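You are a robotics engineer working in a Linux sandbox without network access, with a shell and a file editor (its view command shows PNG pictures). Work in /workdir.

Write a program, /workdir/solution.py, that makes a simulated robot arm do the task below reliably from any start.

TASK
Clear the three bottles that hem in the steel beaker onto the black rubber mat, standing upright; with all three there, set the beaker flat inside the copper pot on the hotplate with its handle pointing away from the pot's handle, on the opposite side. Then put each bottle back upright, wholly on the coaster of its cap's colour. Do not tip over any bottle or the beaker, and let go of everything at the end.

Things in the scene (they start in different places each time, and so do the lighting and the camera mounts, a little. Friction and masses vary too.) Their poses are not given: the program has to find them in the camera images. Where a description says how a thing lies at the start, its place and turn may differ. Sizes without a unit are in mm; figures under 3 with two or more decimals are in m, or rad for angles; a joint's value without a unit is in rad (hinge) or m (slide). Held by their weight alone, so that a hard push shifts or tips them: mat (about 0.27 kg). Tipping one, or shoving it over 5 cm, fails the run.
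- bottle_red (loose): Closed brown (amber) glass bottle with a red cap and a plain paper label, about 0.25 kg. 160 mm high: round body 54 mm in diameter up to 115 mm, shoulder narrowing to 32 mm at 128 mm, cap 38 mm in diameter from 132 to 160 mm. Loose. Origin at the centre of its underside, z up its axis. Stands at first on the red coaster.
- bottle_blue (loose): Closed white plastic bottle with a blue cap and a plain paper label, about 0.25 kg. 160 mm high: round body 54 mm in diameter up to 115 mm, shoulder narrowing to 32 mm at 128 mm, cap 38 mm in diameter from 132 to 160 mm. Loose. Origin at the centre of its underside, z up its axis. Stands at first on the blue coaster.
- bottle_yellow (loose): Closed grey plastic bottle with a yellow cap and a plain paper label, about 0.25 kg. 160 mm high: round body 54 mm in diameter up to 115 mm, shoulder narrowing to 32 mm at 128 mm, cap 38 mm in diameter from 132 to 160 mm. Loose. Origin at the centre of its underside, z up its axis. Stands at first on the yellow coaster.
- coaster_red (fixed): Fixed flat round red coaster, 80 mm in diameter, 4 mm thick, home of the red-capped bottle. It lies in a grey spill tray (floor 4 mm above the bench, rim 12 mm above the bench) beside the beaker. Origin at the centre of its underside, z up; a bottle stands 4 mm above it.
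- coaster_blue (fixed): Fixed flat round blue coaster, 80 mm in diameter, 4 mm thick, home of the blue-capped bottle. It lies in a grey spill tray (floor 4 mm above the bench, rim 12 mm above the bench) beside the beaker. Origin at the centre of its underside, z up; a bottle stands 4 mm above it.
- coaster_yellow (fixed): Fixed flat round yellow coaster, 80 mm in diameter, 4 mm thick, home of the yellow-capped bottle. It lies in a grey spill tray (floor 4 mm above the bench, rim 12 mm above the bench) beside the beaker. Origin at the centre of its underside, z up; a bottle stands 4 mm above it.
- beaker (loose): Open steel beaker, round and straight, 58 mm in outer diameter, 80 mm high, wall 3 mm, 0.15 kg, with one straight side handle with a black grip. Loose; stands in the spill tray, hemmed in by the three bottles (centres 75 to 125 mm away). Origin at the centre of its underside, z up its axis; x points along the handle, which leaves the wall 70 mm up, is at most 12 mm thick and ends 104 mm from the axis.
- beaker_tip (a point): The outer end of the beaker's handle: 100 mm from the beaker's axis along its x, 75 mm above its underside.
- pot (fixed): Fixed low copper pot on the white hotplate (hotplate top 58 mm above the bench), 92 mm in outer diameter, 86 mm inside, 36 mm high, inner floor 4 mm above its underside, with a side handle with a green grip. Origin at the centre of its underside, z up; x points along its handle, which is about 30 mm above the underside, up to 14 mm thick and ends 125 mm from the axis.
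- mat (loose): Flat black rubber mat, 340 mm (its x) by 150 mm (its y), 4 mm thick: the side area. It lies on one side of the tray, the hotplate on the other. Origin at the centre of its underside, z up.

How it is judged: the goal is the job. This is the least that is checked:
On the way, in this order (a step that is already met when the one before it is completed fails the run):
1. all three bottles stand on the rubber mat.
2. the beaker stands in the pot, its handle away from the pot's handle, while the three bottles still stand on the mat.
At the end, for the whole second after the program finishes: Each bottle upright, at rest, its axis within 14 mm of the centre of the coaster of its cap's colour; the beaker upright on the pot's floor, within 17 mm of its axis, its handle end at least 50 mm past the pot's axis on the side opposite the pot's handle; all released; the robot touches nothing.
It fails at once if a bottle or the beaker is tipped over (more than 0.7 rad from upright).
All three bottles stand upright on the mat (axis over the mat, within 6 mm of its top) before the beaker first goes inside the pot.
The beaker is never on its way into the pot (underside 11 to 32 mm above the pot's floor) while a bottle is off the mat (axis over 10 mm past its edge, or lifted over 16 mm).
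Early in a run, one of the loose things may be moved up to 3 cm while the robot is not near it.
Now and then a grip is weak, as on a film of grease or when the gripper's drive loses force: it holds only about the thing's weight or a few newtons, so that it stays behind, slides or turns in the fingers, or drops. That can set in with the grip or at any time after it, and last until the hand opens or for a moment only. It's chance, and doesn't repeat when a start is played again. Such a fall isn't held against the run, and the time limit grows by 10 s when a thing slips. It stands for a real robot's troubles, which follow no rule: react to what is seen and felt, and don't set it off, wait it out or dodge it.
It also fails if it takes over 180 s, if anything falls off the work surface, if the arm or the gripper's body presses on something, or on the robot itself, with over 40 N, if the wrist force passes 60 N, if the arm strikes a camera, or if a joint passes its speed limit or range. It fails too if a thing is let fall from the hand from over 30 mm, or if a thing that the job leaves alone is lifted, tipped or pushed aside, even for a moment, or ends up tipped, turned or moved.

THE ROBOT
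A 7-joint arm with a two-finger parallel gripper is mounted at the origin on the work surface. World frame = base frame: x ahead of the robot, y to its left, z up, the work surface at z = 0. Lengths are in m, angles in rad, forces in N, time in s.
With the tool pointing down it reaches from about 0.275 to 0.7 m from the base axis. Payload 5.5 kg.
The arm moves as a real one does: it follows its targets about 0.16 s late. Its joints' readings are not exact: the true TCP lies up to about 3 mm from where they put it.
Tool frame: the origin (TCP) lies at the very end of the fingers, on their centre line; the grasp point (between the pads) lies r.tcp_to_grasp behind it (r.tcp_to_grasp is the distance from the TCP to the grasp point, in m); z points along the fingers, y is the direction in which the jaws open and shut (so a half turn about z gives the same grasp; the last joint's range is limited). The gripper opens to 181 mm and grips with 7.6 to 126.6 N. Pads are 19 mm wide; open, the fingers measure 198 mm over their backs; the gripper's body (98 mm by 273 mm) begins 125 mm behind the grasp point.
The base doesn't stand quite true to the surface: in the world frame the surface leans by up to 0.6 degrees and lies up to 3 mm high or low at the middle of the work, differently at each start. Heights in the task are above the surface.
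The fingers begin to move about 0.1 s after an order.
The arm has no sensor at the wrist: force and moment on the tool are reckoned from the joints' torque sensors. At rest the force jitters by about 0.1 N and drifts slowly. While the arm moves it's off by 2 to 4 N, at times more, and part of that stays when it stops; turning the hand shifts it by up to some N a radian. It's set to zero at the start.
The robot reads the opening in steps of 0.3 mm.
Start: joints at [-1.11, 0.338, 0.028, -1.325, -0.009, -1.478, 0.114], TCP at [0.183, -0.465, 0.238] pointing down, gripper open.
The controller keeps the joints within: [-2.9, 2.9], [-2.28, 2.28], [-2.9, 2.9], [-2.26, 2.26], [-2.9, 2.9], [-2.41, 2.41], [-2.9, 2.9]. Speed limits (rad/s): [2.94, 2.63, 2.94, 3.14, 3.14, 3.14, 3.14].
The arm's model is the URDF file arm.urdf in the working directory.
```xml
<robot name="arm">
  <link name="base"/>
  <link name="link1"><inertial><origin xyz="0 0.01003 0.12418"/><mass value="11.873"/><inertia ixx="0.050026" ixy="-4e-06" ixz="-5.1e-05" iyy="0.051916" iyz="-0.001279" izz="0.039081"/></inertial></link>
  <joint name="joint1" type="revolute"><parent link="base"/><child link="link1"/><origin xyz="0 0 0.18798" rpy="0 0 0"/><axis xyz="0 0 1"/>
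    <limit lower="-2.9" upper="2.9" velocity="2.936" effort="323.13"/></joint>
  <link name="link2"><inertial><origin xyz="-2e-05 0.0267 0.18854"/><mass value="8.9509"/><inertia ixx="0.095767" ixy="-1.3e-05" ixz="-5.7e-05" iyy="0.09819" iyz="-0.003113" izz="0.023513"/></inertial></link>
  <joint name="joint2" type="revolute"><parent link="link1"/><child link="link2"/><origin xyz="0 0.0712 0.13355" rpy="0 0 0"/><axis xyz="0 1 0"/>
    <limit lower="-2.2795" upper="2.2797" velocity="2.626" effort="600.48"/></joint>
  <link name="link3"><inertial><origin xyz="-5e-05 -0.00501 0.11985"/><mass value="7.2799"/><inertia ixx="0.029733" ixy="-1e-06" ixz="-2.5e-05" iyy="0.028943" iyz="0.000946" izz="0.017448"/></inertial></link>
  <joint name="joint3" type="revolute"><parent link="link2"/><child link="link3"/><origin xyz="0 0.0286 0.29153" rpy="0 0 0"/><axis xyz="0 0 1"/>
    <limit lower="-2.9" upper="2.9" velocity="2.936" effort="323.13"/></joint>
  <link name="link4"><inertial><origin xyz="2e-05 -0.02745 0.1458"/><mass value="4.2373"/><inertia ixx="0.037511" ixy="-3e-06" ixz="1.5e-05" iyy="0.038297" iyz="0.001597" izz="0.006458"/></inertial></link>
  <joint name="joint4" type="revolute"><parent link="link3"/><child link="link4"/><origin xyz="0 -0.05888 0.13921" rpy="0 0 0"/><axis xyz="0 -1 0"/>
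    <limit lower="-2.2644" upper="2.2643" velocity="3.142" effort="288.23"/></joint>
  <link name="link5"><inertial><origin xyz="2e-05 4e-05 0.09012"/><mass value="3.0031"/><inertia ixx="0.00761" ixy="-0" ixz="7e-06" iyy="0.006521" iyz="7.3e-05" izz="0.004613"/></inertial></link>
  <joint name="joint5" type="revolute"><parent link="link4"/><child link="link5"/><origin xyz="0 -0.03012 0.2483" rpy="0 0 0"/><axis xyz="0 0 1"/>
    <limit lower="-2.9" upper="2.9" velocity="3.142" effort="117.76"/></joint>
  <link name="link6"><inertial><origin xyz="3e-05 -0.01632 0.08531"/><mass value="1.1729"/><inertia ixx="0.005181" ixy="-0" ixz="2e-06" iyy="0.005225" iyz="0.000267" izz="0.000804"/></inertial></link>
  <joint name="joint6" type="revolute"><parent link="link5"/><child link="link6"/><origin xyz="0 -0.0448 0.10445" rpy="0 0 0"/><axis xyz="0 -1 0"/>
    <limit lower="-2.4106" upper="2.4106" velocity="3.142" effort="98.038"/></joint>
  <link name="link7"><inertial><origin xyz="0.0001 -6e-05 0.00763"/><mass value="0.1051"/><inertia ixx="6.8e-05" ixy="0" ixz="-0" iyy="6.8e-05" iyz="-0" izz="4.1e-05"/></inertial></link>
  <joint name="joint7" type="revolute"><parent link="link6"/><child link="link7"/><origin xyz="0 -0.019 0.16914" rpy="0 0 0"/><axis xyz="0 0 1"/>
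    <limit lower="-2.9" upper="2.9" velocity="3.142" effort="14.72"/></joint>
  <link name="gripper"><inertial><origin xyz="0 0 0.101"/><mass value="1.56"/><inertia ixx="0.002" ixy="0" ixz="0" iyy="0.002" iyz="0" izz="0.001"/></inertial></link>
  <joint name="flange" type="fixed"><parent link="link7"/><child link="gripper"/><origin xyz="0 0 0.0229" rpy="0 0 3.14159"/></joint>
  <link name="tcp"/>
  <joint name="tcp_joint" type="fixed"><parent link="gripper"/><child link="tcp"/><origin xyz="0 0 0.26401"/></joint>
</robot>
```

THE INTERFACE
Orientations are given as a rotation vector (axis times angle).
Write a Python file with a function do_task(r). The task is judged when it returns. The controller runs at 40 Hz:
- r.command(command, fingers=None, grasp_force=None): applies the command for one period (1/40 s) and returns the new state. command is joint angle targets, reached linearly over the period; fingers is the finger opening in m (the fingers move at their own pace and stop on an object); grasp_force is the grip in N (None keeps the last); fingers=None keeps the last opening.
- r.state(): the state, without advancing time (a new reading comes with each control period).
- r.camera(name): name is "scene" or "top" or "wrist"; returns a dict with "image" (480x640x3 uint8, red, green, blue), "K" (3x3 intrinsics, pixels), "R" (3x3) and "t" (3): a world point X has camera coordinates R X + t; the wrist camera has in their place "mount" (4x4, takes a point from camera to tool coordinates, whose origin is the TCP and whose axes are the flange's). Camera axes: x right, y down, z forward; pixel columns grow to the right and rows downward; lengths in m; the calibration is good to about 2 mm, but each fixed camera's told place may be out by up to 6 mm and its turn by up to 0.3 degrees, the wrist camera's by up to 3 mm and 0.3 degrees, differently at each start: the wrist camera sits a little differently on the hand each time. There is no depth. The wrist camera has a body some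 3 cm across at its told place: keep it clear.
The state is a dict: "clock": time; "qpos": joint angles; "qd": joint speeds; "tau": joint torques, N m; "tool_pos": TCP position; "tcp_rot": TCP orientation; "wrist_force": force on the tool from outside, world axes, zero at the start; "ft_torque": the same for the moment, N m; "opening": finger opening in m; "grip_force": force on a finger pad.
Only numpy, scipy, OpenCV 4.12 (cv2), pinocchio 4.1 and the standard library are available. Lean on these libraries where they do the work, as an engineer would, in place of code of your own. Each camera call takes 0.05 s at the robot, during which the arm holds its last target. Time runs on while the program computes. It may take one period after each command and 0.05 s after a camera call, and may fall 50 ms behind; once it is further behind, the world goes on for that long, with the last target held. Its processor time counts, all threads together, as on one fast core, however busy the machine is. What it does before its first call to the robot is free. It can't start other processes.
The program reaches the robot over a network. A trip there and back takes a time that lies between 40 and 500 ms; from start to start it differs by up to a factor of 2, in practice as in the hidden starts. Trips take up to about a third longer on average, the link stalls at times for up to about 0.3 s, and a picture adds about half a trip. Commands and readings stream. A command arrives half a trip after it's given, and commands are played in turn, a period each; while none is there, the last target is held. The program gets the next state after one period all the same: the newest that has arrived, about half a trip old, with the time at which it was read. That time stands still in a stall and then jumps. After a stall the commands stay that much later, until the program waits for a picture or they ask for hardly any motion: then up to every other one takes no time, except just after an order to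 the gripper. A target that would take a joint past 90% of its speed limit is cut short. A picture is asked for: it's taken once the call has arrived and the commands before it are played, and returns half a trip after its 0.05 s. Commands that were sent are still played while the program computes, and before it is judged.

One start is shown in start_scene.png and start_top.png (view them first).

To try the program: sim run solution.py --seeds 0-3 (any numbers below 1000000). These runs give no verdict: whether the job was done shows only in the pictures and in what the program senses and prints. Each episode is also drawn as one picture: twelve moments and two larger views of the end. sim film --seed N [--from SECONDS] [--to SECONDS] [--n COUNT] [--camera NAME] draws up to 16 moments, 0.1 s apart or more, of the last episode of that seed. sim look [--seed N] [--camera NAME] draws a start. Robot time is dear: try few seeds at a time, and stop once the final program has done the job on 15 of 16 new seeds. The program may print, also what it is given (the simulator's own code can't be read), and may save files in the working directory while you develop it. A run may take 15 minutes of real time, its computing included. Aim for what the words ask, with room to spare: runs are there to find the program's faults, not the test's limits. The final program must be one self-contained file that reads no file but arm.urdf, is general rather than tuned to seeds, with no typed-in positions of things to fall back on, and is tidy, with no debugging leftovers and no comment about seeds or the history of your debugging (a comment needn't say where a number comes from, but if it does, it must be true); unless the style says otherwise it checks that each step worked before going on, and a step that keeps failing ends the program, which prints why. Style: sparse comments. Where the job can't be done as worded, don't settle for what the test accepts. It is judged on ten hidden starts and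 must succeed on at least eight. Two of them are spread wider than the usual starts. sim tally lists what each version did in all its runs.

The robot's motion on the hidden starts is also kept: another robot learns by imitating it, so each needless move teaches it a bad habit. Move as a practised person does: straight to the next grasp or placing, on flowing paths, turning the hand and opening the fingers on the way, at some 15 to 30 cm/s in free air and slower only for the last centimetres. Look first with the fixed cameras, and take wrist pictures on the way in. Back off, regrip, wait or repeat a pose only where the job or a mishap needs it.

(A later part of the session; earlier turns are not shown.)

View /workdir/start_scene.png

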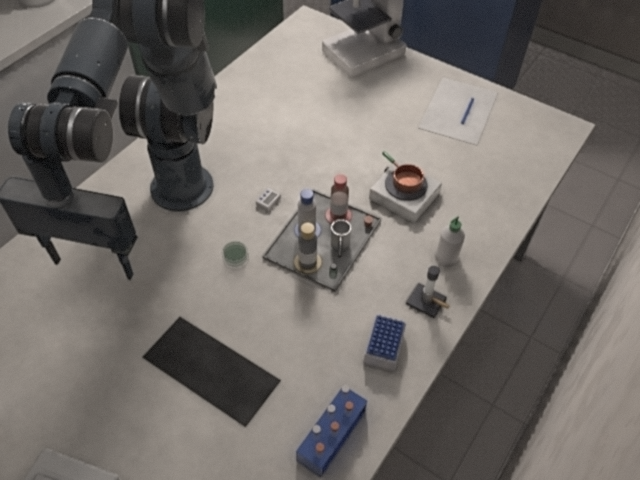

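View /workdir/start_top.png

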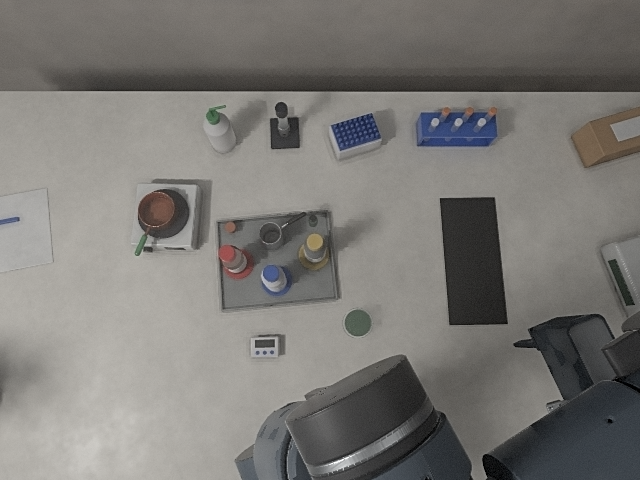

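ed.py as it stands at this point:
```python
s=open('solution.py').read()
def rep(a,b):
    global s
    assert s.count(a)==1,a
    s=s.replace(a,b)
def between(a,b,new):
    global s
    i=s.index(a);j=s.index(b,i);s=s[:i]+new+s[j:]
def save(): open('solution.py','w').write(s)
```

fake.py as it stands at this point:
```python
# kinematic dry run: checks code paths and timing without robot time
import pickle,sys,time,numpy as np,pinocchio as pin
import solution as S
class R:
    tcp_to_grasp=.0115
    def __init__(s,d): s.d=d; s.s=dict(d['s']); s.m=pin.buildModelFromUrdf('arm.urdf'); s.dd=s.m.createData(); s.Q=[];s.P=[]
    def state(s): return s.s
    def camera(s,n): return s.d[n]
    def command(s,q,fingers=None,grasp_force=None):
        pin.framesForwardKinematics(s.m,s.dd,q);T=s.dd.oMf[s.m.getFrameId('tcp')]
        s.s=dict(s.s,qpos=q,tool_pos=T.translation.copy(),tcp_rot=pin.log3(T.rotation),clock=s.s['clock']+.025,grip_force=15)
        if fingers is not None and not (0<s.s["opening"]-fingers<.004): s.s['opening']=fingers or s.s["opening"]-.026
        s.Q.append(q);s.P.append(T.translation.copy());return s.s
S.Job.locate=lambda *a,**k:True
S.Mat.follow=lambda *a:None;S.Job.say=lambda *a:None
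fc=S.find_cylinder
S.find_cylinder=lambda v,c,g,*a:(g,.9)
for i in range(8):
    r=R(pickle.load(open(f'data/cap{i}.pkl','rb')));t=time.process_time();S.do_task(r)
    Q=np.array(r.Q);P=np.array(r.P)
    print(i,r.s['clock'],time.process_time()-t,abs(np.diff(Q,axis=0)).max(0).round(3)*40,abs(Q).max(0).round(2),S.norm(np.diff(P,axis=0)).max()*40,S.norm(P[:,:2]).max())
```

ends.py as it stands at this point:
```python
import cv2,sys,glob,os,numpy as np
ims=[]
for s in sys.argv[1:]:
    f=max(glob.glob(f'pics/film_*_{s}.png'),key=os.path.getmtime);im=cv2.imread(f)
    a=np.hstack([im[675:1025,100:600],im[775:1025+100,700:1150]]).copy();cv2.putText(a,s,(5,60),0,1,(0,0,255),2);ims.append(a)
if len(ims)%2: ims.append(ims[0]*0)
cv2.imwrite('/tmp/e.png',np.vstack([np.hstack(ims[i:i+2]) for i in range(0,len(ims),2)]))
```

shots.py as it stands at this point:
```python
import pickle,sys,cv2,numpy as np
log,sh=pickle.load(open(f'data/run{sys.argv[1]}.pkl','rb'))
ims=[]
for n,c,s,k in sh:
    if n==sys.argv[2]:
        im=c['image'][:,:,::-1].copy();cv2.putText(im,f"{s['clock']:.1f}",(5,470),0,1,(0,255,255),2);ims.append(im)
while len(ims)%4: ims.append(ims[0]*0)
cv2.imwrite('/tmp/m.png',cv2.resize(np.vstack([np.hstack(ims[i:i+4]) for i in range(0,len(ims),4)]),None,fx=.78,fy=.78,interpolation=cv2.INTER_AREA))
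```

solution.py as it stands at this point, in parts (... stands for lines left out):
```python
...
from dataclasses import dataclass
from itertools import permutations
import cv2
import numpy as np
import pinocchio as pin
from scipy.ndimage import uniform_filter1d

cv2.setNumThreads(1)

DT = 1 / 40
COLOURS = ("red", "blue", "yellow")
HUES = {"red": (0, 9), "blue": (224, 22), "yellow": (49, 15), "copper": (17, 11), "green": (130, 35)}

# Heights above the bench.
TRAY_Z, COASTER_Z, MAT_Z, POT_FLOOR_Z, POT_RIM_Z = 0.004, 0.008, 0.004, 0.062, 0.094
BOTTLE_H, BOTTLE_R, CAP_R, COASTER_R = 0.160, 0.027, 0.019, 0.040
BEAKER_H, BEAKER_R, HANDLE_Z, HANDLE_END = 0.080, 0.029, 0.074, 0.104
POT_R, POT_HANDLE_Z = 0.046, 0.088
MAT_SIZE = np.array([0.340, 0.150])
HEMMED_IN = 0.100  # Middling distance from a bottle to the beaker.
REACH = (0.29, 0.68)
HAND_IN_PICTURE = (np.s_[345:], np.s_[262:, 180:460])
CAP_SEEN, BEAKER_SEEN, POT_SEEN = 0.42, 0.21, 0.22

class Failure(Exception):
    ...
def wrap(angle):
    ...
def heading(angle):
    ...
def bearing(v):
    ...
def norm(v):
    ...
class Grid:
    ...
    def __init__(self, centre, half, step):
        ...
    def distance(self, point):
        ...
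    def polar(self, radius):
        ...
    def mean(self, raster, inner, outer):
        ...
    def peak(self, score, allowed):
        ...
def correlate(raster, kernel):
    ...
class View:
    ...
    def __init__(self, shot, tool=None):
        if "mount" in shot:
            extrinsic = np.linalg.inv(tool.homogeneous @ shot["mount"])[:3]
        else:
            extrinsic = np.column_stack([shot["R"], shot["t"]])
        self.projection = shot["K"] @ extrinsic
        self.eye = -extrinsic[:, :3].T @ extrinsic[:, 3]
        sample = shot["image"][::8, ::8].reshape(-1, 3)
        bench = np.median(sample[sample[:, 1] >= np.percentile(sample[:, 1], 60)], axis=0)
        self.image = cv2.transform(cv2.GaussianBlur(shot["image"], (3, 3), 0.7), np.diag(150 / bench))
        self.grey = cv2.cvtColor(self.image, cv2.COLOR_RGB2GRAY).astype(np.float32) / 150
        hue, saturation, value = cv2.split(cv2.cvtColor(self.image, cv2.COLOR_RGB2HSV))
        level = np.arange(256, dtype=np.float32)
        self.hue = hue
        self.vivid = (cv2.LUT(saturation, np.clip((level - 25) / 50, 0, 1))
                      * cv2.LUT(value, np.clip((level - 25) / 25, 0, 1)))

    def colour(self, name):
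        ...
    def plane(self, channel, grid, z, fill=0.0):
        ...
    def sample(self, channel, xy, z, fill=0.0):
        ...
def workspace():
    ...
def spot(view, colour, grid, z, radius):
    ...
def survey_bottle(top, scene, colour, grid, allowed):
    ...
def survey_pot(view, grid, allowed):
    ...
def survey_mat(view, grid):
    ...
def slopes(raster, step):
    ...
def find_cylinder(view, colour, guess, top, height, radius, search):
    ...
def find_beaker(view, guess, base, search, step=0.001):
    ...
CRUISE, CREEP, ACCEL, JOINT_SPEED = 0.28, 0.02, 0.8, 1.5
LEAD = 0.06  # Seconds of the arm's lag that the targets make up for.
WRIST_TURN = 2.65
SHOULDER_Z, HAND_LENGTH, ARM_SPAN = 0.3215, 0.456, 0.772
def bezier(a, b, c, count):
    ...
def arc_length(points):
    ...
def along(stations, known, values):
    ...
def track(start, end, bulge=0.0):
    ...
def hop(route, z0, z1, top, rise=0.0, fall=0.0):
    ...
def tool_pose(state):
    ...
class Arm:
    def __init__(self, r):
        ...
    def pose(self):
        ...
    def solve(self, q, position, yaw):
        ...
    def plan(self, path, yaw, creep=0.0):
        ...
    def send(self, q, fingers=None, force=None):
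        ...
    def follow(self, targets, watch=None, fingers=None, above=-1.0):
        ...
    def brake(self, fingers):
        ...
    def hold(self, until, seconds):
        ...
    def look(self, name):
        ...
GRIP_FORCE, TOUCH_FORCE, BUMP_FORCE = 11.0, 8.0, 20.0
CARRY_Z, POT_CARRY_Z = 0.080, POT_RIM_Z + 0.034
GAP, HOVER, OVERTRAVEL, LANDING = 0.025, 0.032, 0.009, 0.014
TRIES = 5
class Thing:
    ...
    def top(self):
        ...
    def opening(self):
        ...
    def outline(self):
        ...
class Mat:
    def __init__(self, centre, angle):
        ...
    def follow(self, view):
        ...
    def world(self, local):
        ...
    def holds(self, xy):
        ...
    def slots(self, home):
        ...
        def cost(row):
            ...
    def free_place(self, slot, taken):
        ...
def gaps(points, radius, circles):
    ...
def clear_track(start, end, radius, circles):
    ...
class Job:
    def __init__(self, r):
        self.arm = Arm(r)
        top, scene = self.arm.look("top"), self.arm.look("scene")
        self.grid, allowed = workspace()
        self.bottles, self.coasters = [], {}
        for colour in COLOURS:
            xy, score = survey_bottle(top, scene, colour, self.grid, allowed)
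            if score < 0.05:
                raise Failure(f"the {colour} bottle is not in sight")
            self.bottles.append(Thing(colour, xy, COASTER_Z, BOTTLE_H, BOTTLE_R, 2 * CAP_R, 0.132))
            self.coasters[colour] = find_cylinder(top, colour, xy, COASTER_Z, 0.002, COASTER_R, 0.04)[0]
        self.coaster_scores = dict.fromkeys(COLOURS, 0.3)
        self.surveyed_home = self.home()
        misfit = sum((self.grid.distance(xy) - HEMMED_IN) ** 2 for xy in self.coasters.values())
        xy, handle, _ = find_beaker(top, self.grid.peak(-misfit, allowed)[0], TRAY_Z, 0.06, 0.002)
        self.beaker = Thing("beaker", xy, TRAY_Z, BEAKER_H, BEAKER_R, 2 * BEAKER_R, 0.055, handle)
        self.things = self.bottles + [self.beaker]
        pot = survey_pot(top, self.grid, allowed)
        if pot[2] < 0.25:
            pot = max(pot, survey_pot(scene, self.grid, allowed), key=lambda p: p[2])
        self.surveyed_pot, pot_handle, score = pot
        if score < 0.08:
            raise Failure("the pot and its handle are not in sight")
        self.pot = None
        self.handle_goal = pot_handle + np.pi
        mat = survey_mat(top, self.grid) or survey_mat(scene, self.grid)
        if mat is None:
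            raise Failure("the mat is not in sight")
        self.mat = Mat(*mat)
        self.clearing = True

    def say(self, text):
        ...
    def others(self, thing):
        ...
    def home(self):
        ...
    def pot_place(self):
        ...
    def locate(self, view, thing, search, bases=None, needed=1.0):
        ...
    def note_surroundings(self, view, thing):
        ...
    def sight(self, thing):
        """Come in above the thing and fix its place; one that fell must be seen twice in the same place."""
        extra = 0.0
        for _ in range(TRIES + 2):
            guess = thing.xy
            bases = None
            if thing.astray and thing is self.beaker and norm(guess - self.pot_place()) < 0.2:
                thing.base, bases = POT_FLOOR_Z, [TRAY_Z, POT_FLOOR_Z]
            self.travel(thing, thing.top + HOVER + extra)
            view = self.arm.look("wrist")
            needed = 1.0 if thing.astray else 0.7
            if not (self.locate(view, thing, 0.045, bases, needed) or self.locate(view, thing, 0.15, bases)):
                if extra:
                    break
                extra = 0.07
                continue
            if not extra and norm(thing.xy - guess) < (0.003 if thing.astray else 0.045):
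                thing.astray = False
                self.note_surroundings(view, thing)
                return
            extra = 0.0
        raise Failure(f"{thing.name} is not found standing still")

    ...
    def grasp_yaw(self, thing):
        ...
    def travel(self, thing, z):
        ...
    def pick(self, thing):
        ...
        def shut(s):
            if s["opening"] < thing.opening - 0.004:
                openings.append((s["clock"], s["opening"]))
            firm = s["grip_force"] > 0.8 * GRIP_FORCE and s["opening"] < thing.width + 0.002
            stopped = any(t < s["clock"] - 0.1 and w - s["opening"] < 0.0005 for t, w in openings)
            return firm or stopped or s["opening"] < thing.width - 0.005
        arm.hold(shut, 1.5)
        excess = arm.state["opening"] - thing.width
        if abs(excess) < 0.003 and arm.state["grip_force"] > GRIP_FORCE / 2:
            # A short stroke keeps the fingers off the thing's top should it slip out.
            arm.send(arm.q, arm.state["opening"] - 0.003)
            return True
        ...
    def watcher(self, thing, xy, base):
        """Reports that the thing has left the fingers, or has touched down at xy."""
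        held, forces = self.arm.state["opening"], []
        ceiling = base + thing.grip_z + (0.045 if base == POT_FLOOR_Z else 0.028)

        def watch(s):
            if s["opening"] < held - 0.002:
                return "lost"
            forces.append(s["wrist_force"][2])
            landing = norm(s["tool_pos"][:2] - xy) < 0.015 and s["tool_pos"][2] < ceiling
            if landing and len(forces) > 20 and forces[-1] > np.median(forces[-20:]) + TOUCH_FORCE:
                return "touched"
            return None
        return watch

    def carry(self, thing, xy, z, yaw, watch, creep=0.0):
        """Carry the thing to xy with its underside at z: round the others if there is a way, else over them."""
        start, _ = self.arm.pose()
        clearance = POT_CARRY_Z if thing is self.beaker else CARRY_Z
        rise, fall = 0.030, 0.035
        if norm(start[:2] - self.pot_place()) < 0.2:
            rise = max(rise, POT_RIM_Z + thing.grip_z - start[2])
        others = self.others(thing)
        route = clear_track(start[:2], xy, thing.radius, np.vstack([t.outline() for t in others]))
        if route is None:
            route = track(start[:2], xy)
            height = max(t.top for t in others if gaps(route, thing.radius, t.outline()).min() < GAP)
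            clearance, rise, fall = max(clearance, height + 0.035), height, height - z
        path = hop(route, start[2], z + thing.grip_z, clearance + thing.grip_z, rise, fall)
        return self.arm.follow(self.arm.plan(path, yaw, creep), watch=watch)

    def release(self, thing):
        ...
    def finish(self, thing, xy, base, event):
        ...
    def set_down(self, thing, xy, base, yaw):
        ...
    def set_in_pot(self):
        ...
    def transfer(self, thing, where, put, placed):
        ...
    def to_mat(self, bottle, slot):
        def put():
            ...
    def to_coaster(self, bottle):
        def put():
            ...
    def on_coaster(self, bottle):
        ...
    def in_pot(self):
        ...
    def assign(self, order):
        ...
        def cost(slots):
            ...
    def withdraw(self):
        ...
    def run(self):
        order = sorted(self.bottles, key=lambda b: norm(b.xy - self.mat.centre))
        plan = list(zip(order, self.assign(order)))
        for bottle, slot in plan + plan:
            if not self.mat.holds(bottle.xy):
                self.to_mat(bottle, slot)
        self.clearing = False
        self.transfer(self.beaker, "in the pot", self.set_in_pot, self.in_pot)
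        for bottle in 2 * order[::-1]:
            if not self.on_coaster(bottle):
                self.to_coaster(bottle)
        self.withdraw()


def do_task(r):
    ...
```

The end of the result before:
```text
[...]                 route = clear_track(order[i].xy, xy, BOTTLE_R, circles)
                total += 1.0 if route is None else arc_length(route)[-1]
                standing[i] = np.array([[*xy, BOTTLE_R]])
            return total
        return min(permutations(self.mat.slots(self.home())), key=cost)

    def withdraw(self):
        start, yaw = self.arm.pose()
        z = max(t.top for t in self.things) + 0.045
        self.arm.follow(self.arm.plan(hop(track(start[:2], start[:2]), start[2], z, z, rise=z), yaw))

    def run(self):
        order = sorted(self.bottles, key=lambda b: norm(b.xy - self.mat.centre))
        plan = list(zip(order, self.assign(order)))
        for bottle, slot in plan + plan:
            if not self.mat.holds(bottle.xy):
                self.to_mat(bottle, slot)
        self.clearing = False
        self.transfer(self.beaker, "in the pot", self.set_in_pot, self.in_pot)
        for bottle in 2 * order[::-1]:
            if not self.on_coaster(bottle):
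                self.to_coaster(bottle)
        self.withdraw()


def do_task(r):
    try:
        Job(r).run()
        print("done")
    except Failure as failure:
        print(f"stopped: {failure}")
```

```bash
cd /workdir; python3 - <<'E'
from ed import *
rep('''            arm.send(arm.q, arm.state["opening"] - 0.003)
''','''            self.held = min(arm.state["opening"], thing.width)
            arm.send(arm.q, self.held - 0.003)
''')
rep('held, forces = self.arm.state["opening"], []','forces = []')
rep('s["opening"] < held - 0.002','s["opening"] < self.held - 0.002')
rep("        self.clearing = True\n","        self.clearing = True\n        self.held = None\n")
rep('''            height = max(t.top for t in others if gaps(route, thing.radius, t.outline()).min() < GAP)
            clearance, rise, fall = max(clearance, height + 0.035), height, height - z
''','''            height = max((t.top for t in others if gaps(route, thing.radius, t.outline()).min() < GAP), default=0)
            clearance, rise, fall = max(clearance, height + 0.035), max(rise, height), max(fall, height - z)
''')
s2=s.replace
rep("self.image = cv2.transform","image = cv2.transform");rep("cvtColor(self.image, cv2.COLOR_RGB2GRAY","cvtColor(image, cv2.COLOR_RGB2GRAY");rep("cvtColor(self.image, cv2.COLOR_RGB2HSV","cvtColor(image, cv2.COLOR_RGB2HSV")
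rep('''        plan = list(zip(order, self.assign(order)))
        for bottle, slot in plan + plan:''','''        # Each round is gone through twice; the second moves only a bottle since seen out of place.
        for bottle, slot in 2 * list(zip(order, self.assign(order))):''')
rep('''# Heights above the bench.
TRAY_Z, COASTER_Z, MAT_Z, POT_FLOOR_Z, POT_RIM_Z = 0.004, 0.008, 0.004, 0.062, 0.094
''','''# Heights above the bench.
TRAY_Z, COASTER_Z, MAT_Z, POT_FLOOR_Z, POT_RIM_Z, POT_HANDLE_Z = 0.004, 0.008, 0.004, 0.062, 0.094, 0.088

''')
rep("POT_R, POT_HANDLE_Z = 0.046, 0.088","POT_R = 0.046")
rep('f"{thing.name} is not found standing still"','f"{thing.name} is not found standing; it may have tipped over"')
save()
E
python3 fake.py | grep -c done; sim run solution.py --seeds 100-103 | grep -v drawn; python3 ends.py 100 101 102 103
```

View /tmp/e.png

```text
8
seed 100: ran (59.13 s, 0.35 s of it while the program computed)
  peaks (forces smoothed over 0.04 s; joint_speed as a share of its limit): {'wrist_N': 22.66, 'joint_speed': 0.48}
  printed:
      5.8 s  red slipped out of the fingers
     11.2 s  red is on the mat
     17.8 s  yellow is on the mat
     24.5 s  blue is on the mat
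     28.9 s  beaker slipped out of the fingers
     36.3 s  beaker is in the pot
     44.3 s  blue is on its coaster
     50.6 s  yellow is on its coaster
     57.0 s  red is on its coaster
    done
seed 101: ran (55.17 s, 0.31 s of it while the program computed)
  peaks (forces smoothed over 0.04 s; joint_speed as a share of its limit): {'wrist_N': 22.5, 'joint_speed': 0.35}
  printed:
      8.2 s  red is on the mat
     15.3 s  yellow is on the mat
     23.2 s  blue is on the mat
     31.8 s  beaker is in the pot
     40.0 s  blue is on its coaster
     46.9 s  yellow is on its coaster
     53.0 s  red is on its coaster
    done
seed 102: ran (57.07 s, 0.31 s of it while the program computed)
  peaks (forces smoothed over 0.04 s; joint_speed as a share of its limit): {'wrist_N': 24.35, 'joint_speed': 0.46}
  printed:
      8.3 s  yellow is on the mat
     15.9 s  blue is on the mat
     24.3 s  red is on the mat
     32.1 s  beaker is in the pot
     41.1 s  red is on its coaster
     48.3 s  blue is on its coaster
     54.9 s  yellow is on its coaster
    done
seed 103: ran (52.67 s, 0.35 s of it while the program computed)
  peaks (forces smoothed over 0.04 s; joint_speed as a share of its limit): {'wrist_N': 23.18, 'joint_speed': 0.37}
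  printed:
      7.4 s  blue is on the mat
     13.4 s  yellow is on the mat
     20.9 s  red is on the mat
     29.4 s  beaker is in the pot
     37.8 s  red is on its coaster
     44.3 s  yellow is on its coaster
     50.5 s  blue is on its coaster
    done
4 run
```

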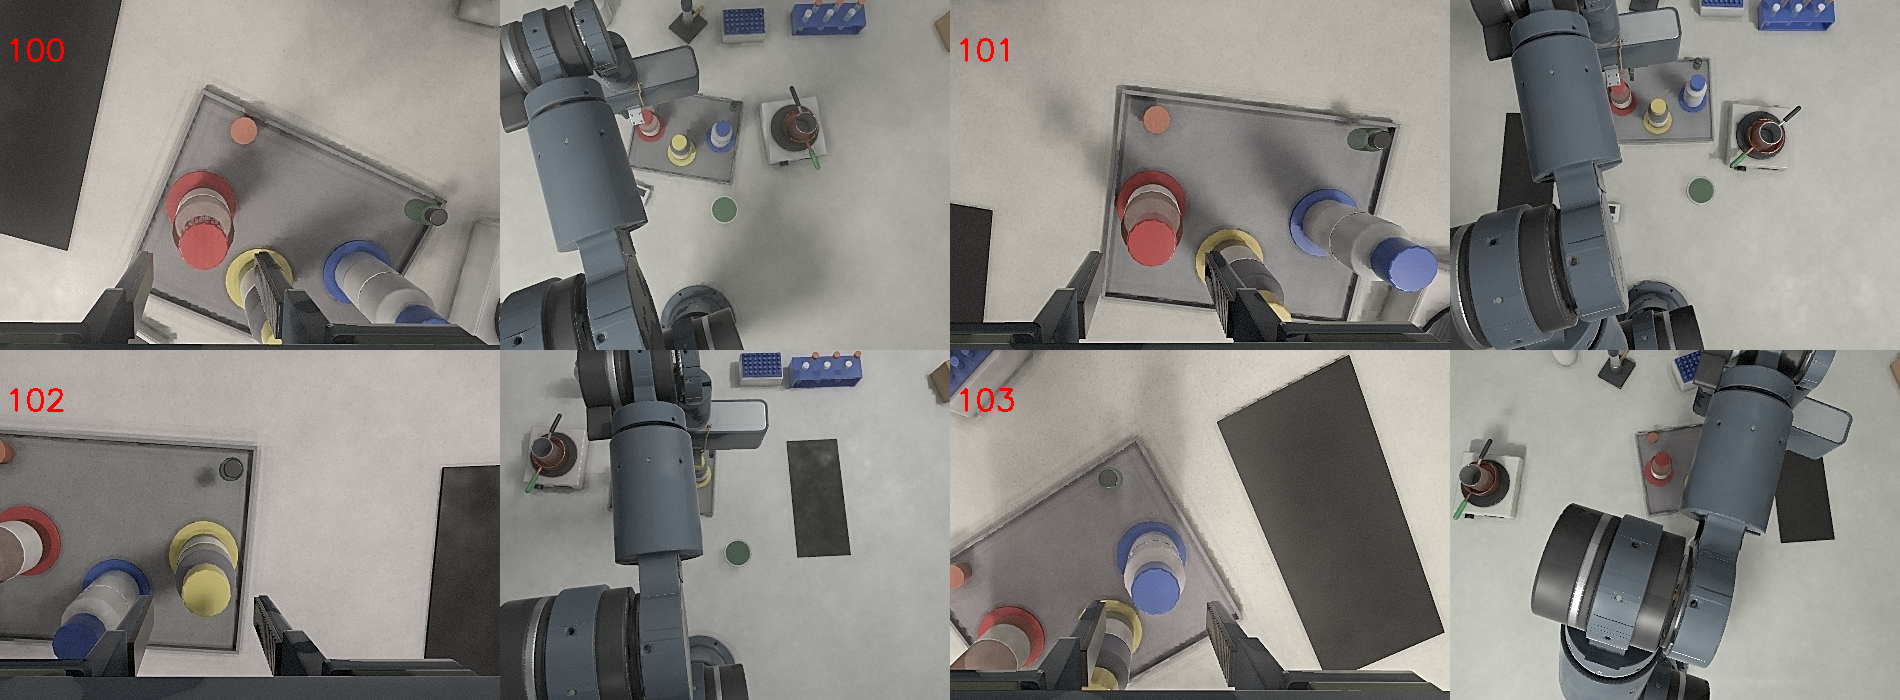

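```bash
cd /workdir; sim run solution.py --seeds 104-109 | grep -Ev "drawn|printed|is on|is in"; python3 ends.py 104 105 106 107 108 109
```

View /tmp/e.png

```text
seed 104: ran (51.68 s, 0.29 s of it while the program computed)
  peaks (forces smoothed over 0.04 s; joint_speed as a share of its limit): {'wrist_N': 21.7, 'joint_speed': 0.48}
    done
seed 105: ran (56.08 s, 0.38 s of it while the program computed)
  peaks (forces smoothed over 0.04 s; joint_speed as a share of its limit): {'wrist_N': 20.92, 'joint_speed': 0.47}
     25.8 s  beaker slipped out of the fingers
    done
seed 106: ran (54.49 s, 0.34 s of it while the program computed)
  peaks (forces smoothed over 0.04 s; joint_speed as a share of its limit): {'wrist_N': 24.0, 'joint_speed': 0.46}
    done
seed 107: ran (51.64 s, 0.35 s of it while the program computed)
  peaks (forces smoothed over 0.04 s; joint_speed as a share of its limit): {'wrist_N': 21.66, 'joint_speed': 0.45}
    done
seed 108: ran (62.23 s, 0.33 s of it while the program computed)
  peaks (forces smoothed over 0.04 s; joint_speed as a share of its limit): {'wrist_N': 24.68, 'joint_speed': 0.48}
      5.4 s  yellow slipped out of the fingers
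    done
seed 109: ran (57.95 s, 0.28 s of it while the program computed)
  peaks (forces smoothed over 0.04 s; joint_speed as a share of its limit): {'wrist_N': 23.02, 'joint_speed': 0.34}
    done
6 run
```

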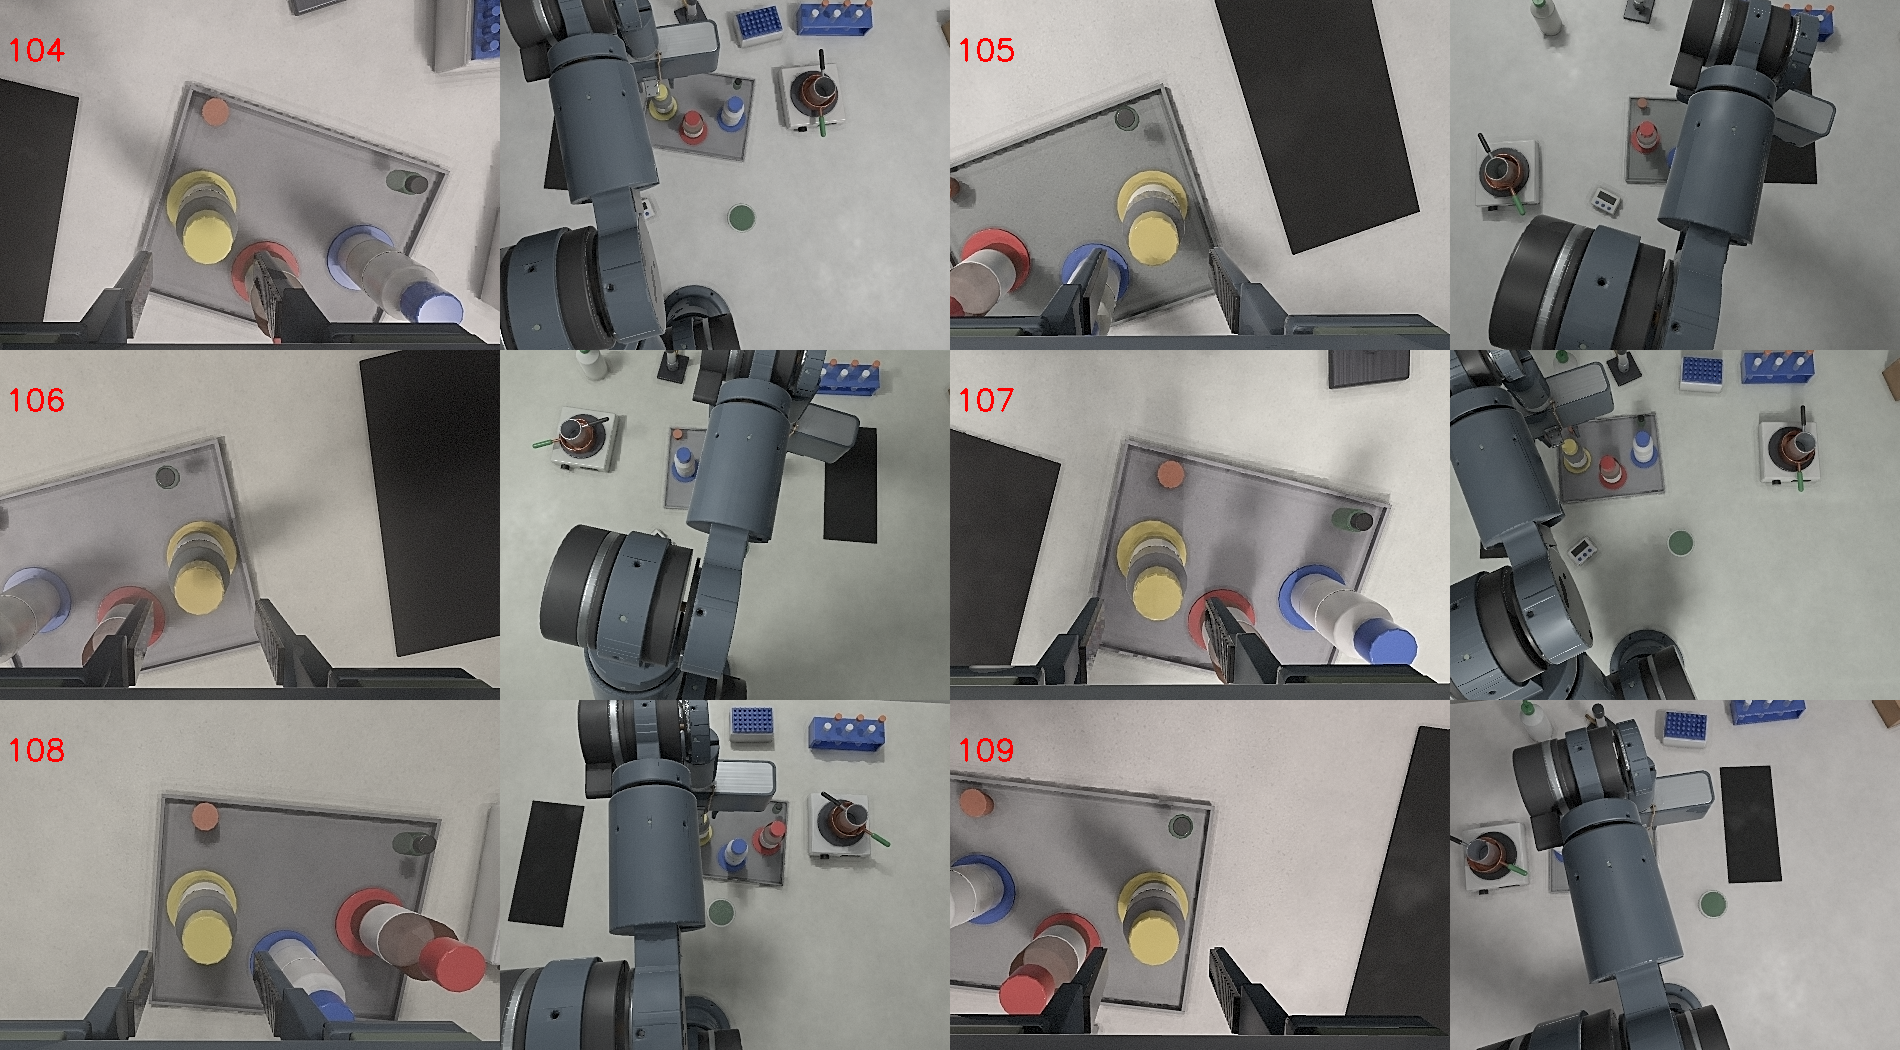

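```bash
cd /workdir; sim run solution.py --seeds 110-115 | grep -Ev "drawn|printed|is on|is in"; python3 ends.py 110 111 112 113 114 115; sim tally | tail -3
python3 - <<'E'
import cv2,glob,os,numpy as np
ims=[]
for s in range(100,116):
    im=cv2.imread(max(glob.glob(f'pics/film_*_{s}.png'),key=os.path.getmtime))[225:450,600:900]
    im=cv2.resize(im,None,fx=1.6,fy=1.6,interpolation=cv2.INTER_CUBIC);cv2.putText(im,str(s),(5,340),0,1,(0,0,255),2);ims.append(im)
cv2.imwrite('/tmp/m.png',np.vstack([np.hstack(ims[i:i+4]) for i in range(0,16,4)]))
E
```

View /tmp/e.png

View /tmp/m.png

```text
seed 110: ran (60.76 s, 0.38 s of it while the program computed)
  peaks (forces smoothed over 0.04 s; joint_speed as a share of its limit): {'wrist_N': 22.78, 'joint_speed': 0.34}
    done
seed 111: ran (53.31 s, 0.29 s of it while the program computed)
  peaks (forces smoothed over 0.04 s; joint_speed as a share of its limit): {'wrist_N': 20.46, 'joint_speed': 0.41}
    done
seed 112: ran (53.53 s, 0.29 s of it while the program computed)
  peaks (forces smoothed over 0.04 s; joint_speed as a share of its limit): {'wrist_N': 20.65, 'joint_speed': 0.36}
    done
seed 113: ran (50.38 s, 0.36 s of it while the program computed)
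  peaks (forces smoothed over 0.04 s; joint_speed as a share of its limit): {'wrist_N': 22.38, 'joint_speed': 0.48}
    done
seed 114: ran (53.58 s, 0.31 s of it while the program computed)
  peaks (forces smoothed over 0.04 s; joint_speed as a share of its limit): {'wrist_N': 23.63, 'joint_speed': 0.29}
    done
seed 115: ran (52.33 s, 0.32 s of it while the program computed)
  peaks (forces smoothed over 0.04 s; joint_speed as a share of its limit): {'wrist_N': 24.65, 'joint_speed': 0.28}
    done
6 run
version 7, dev.py: 1 runs, on seeds 13; peak wrist force 22 N, highest fall 3 mm, largest shift of a thing to be left alone 0 mm
version 8, dev.py: 3 runs, on seeds 14-16; peak wrist force 21 N, highest fall 98 mm, largest shift of a thing to be left alone 0 mm
version 9, solution.py as it stands: 16 runs, on seeds 100-115; peak wrist force 25 N, highest fall 11 mm, largest shift of a thing to be left alone 0 mm
```

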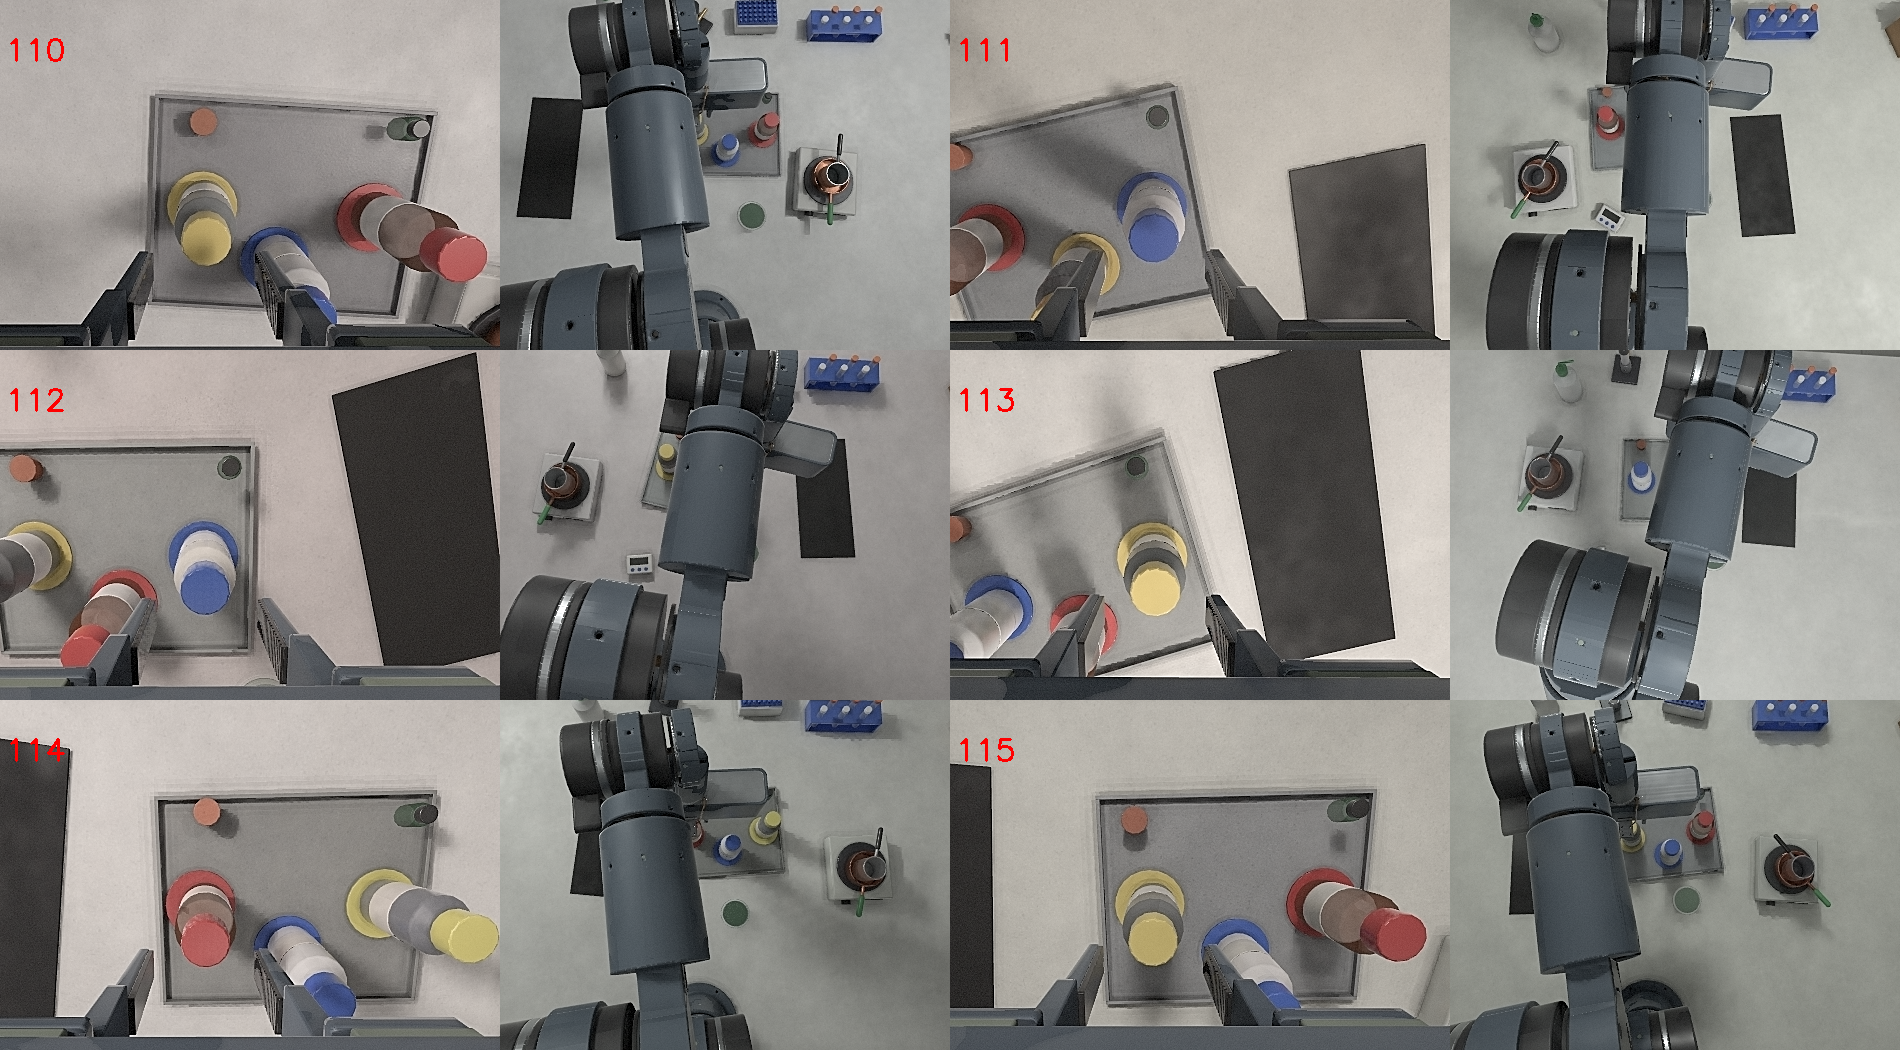

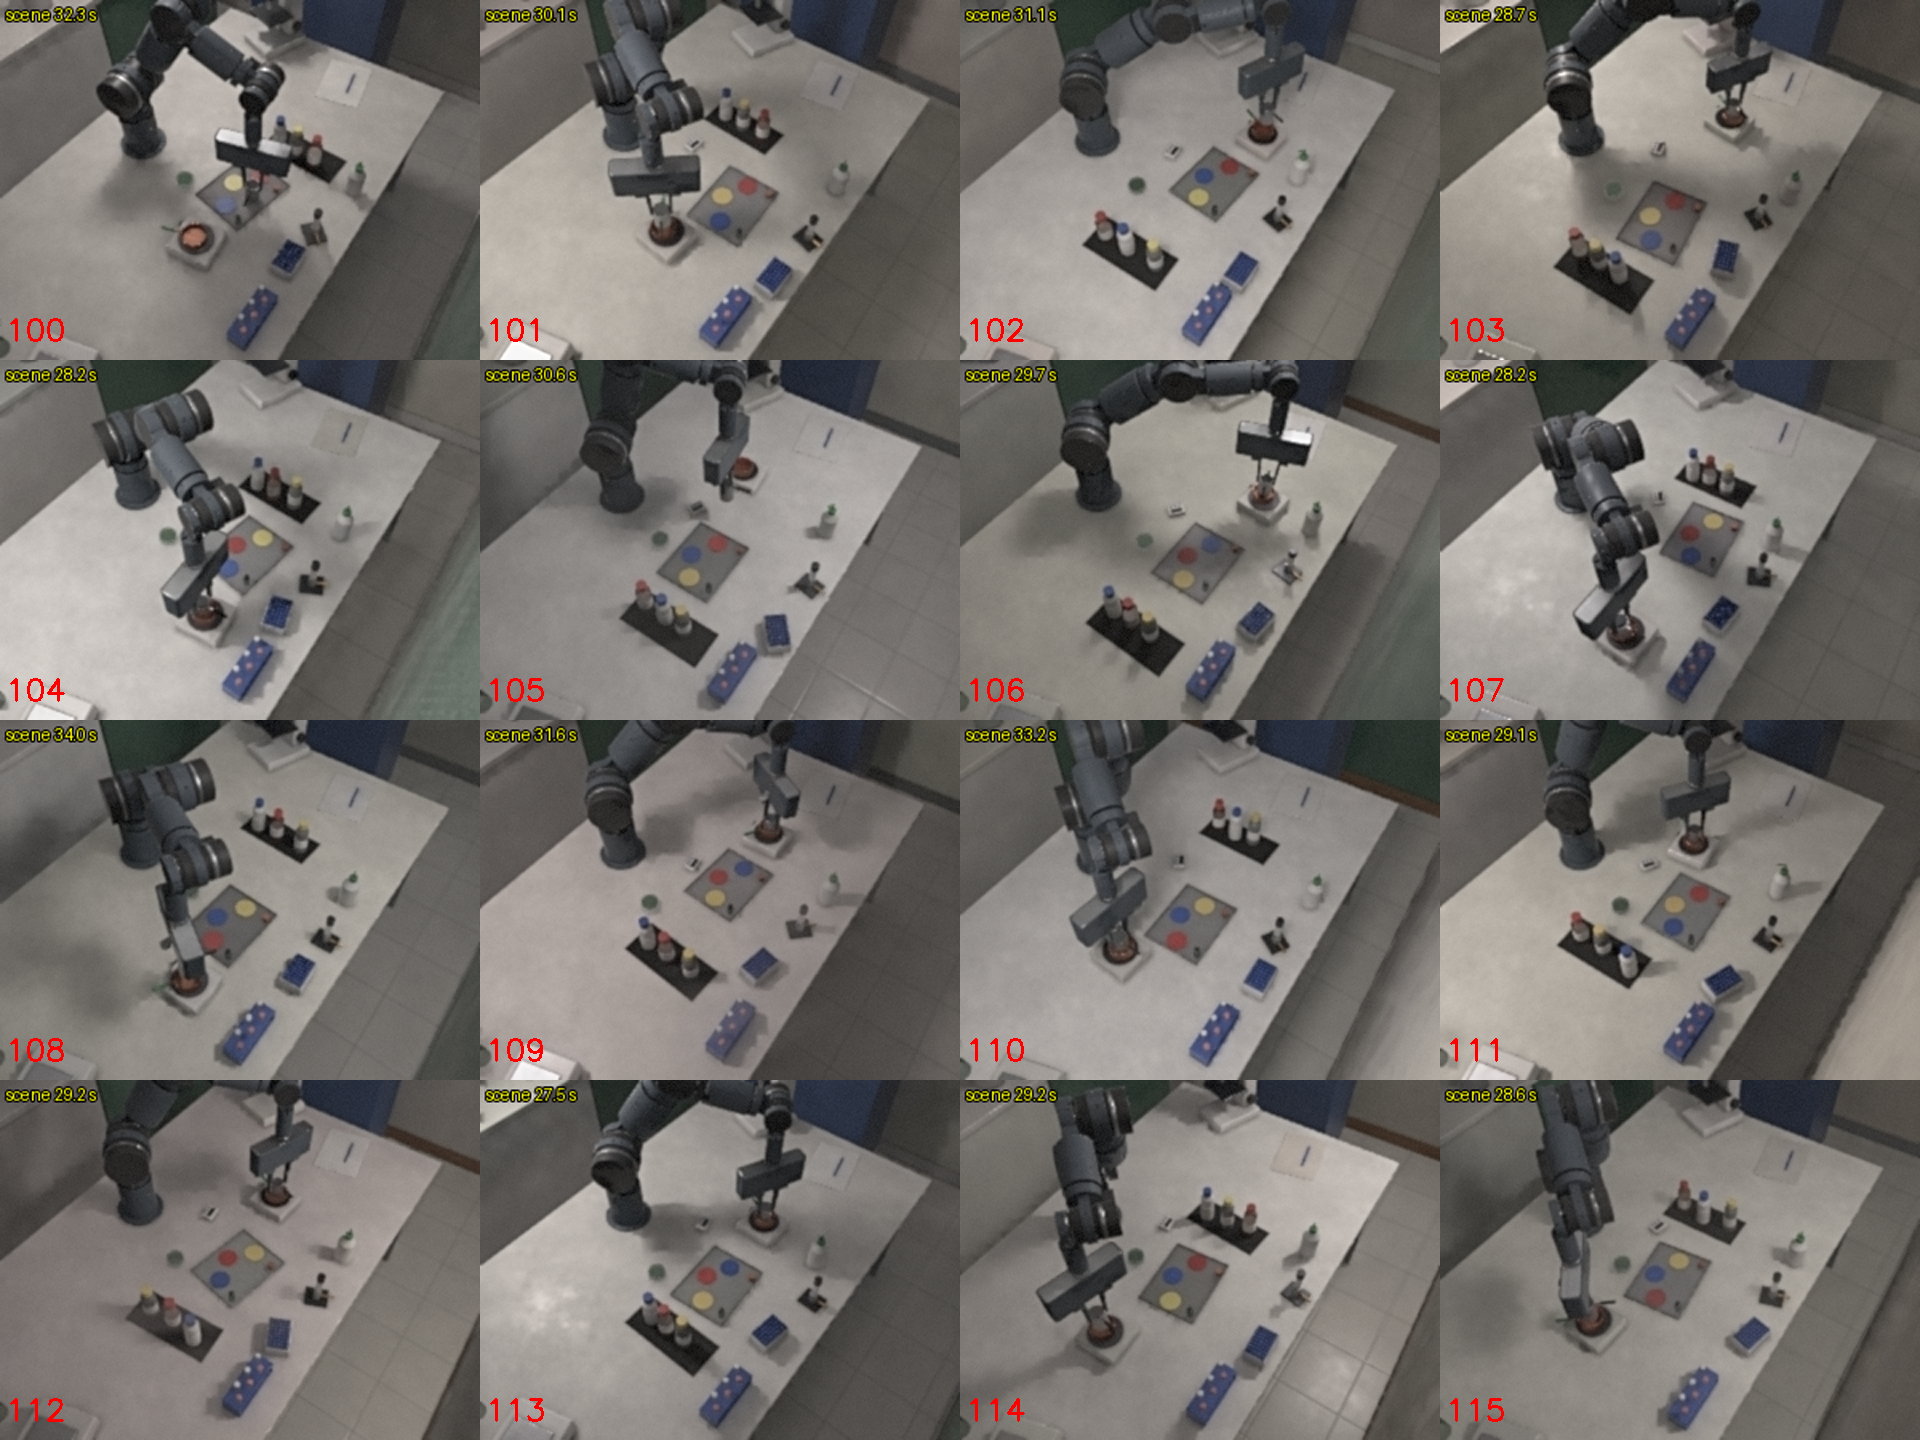

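```bash
cd /workdir; rm -rf cap.py dev.py devtail.py ed.py inj.py p1.py t?.py an.py prof.py shots.py mont.py ends.py fake.py data __pycache__; ls; sim tally | tail -1
```

```text
arm.urdf
pics
solution.py
start_scene.png
start_top.png
version 9, solution.py as it stands: 16 runs, on seeds 100-115; peak wrist force 25 N, highest fall 11 mm, largest shift of a thing to be left alone 0 mm
```

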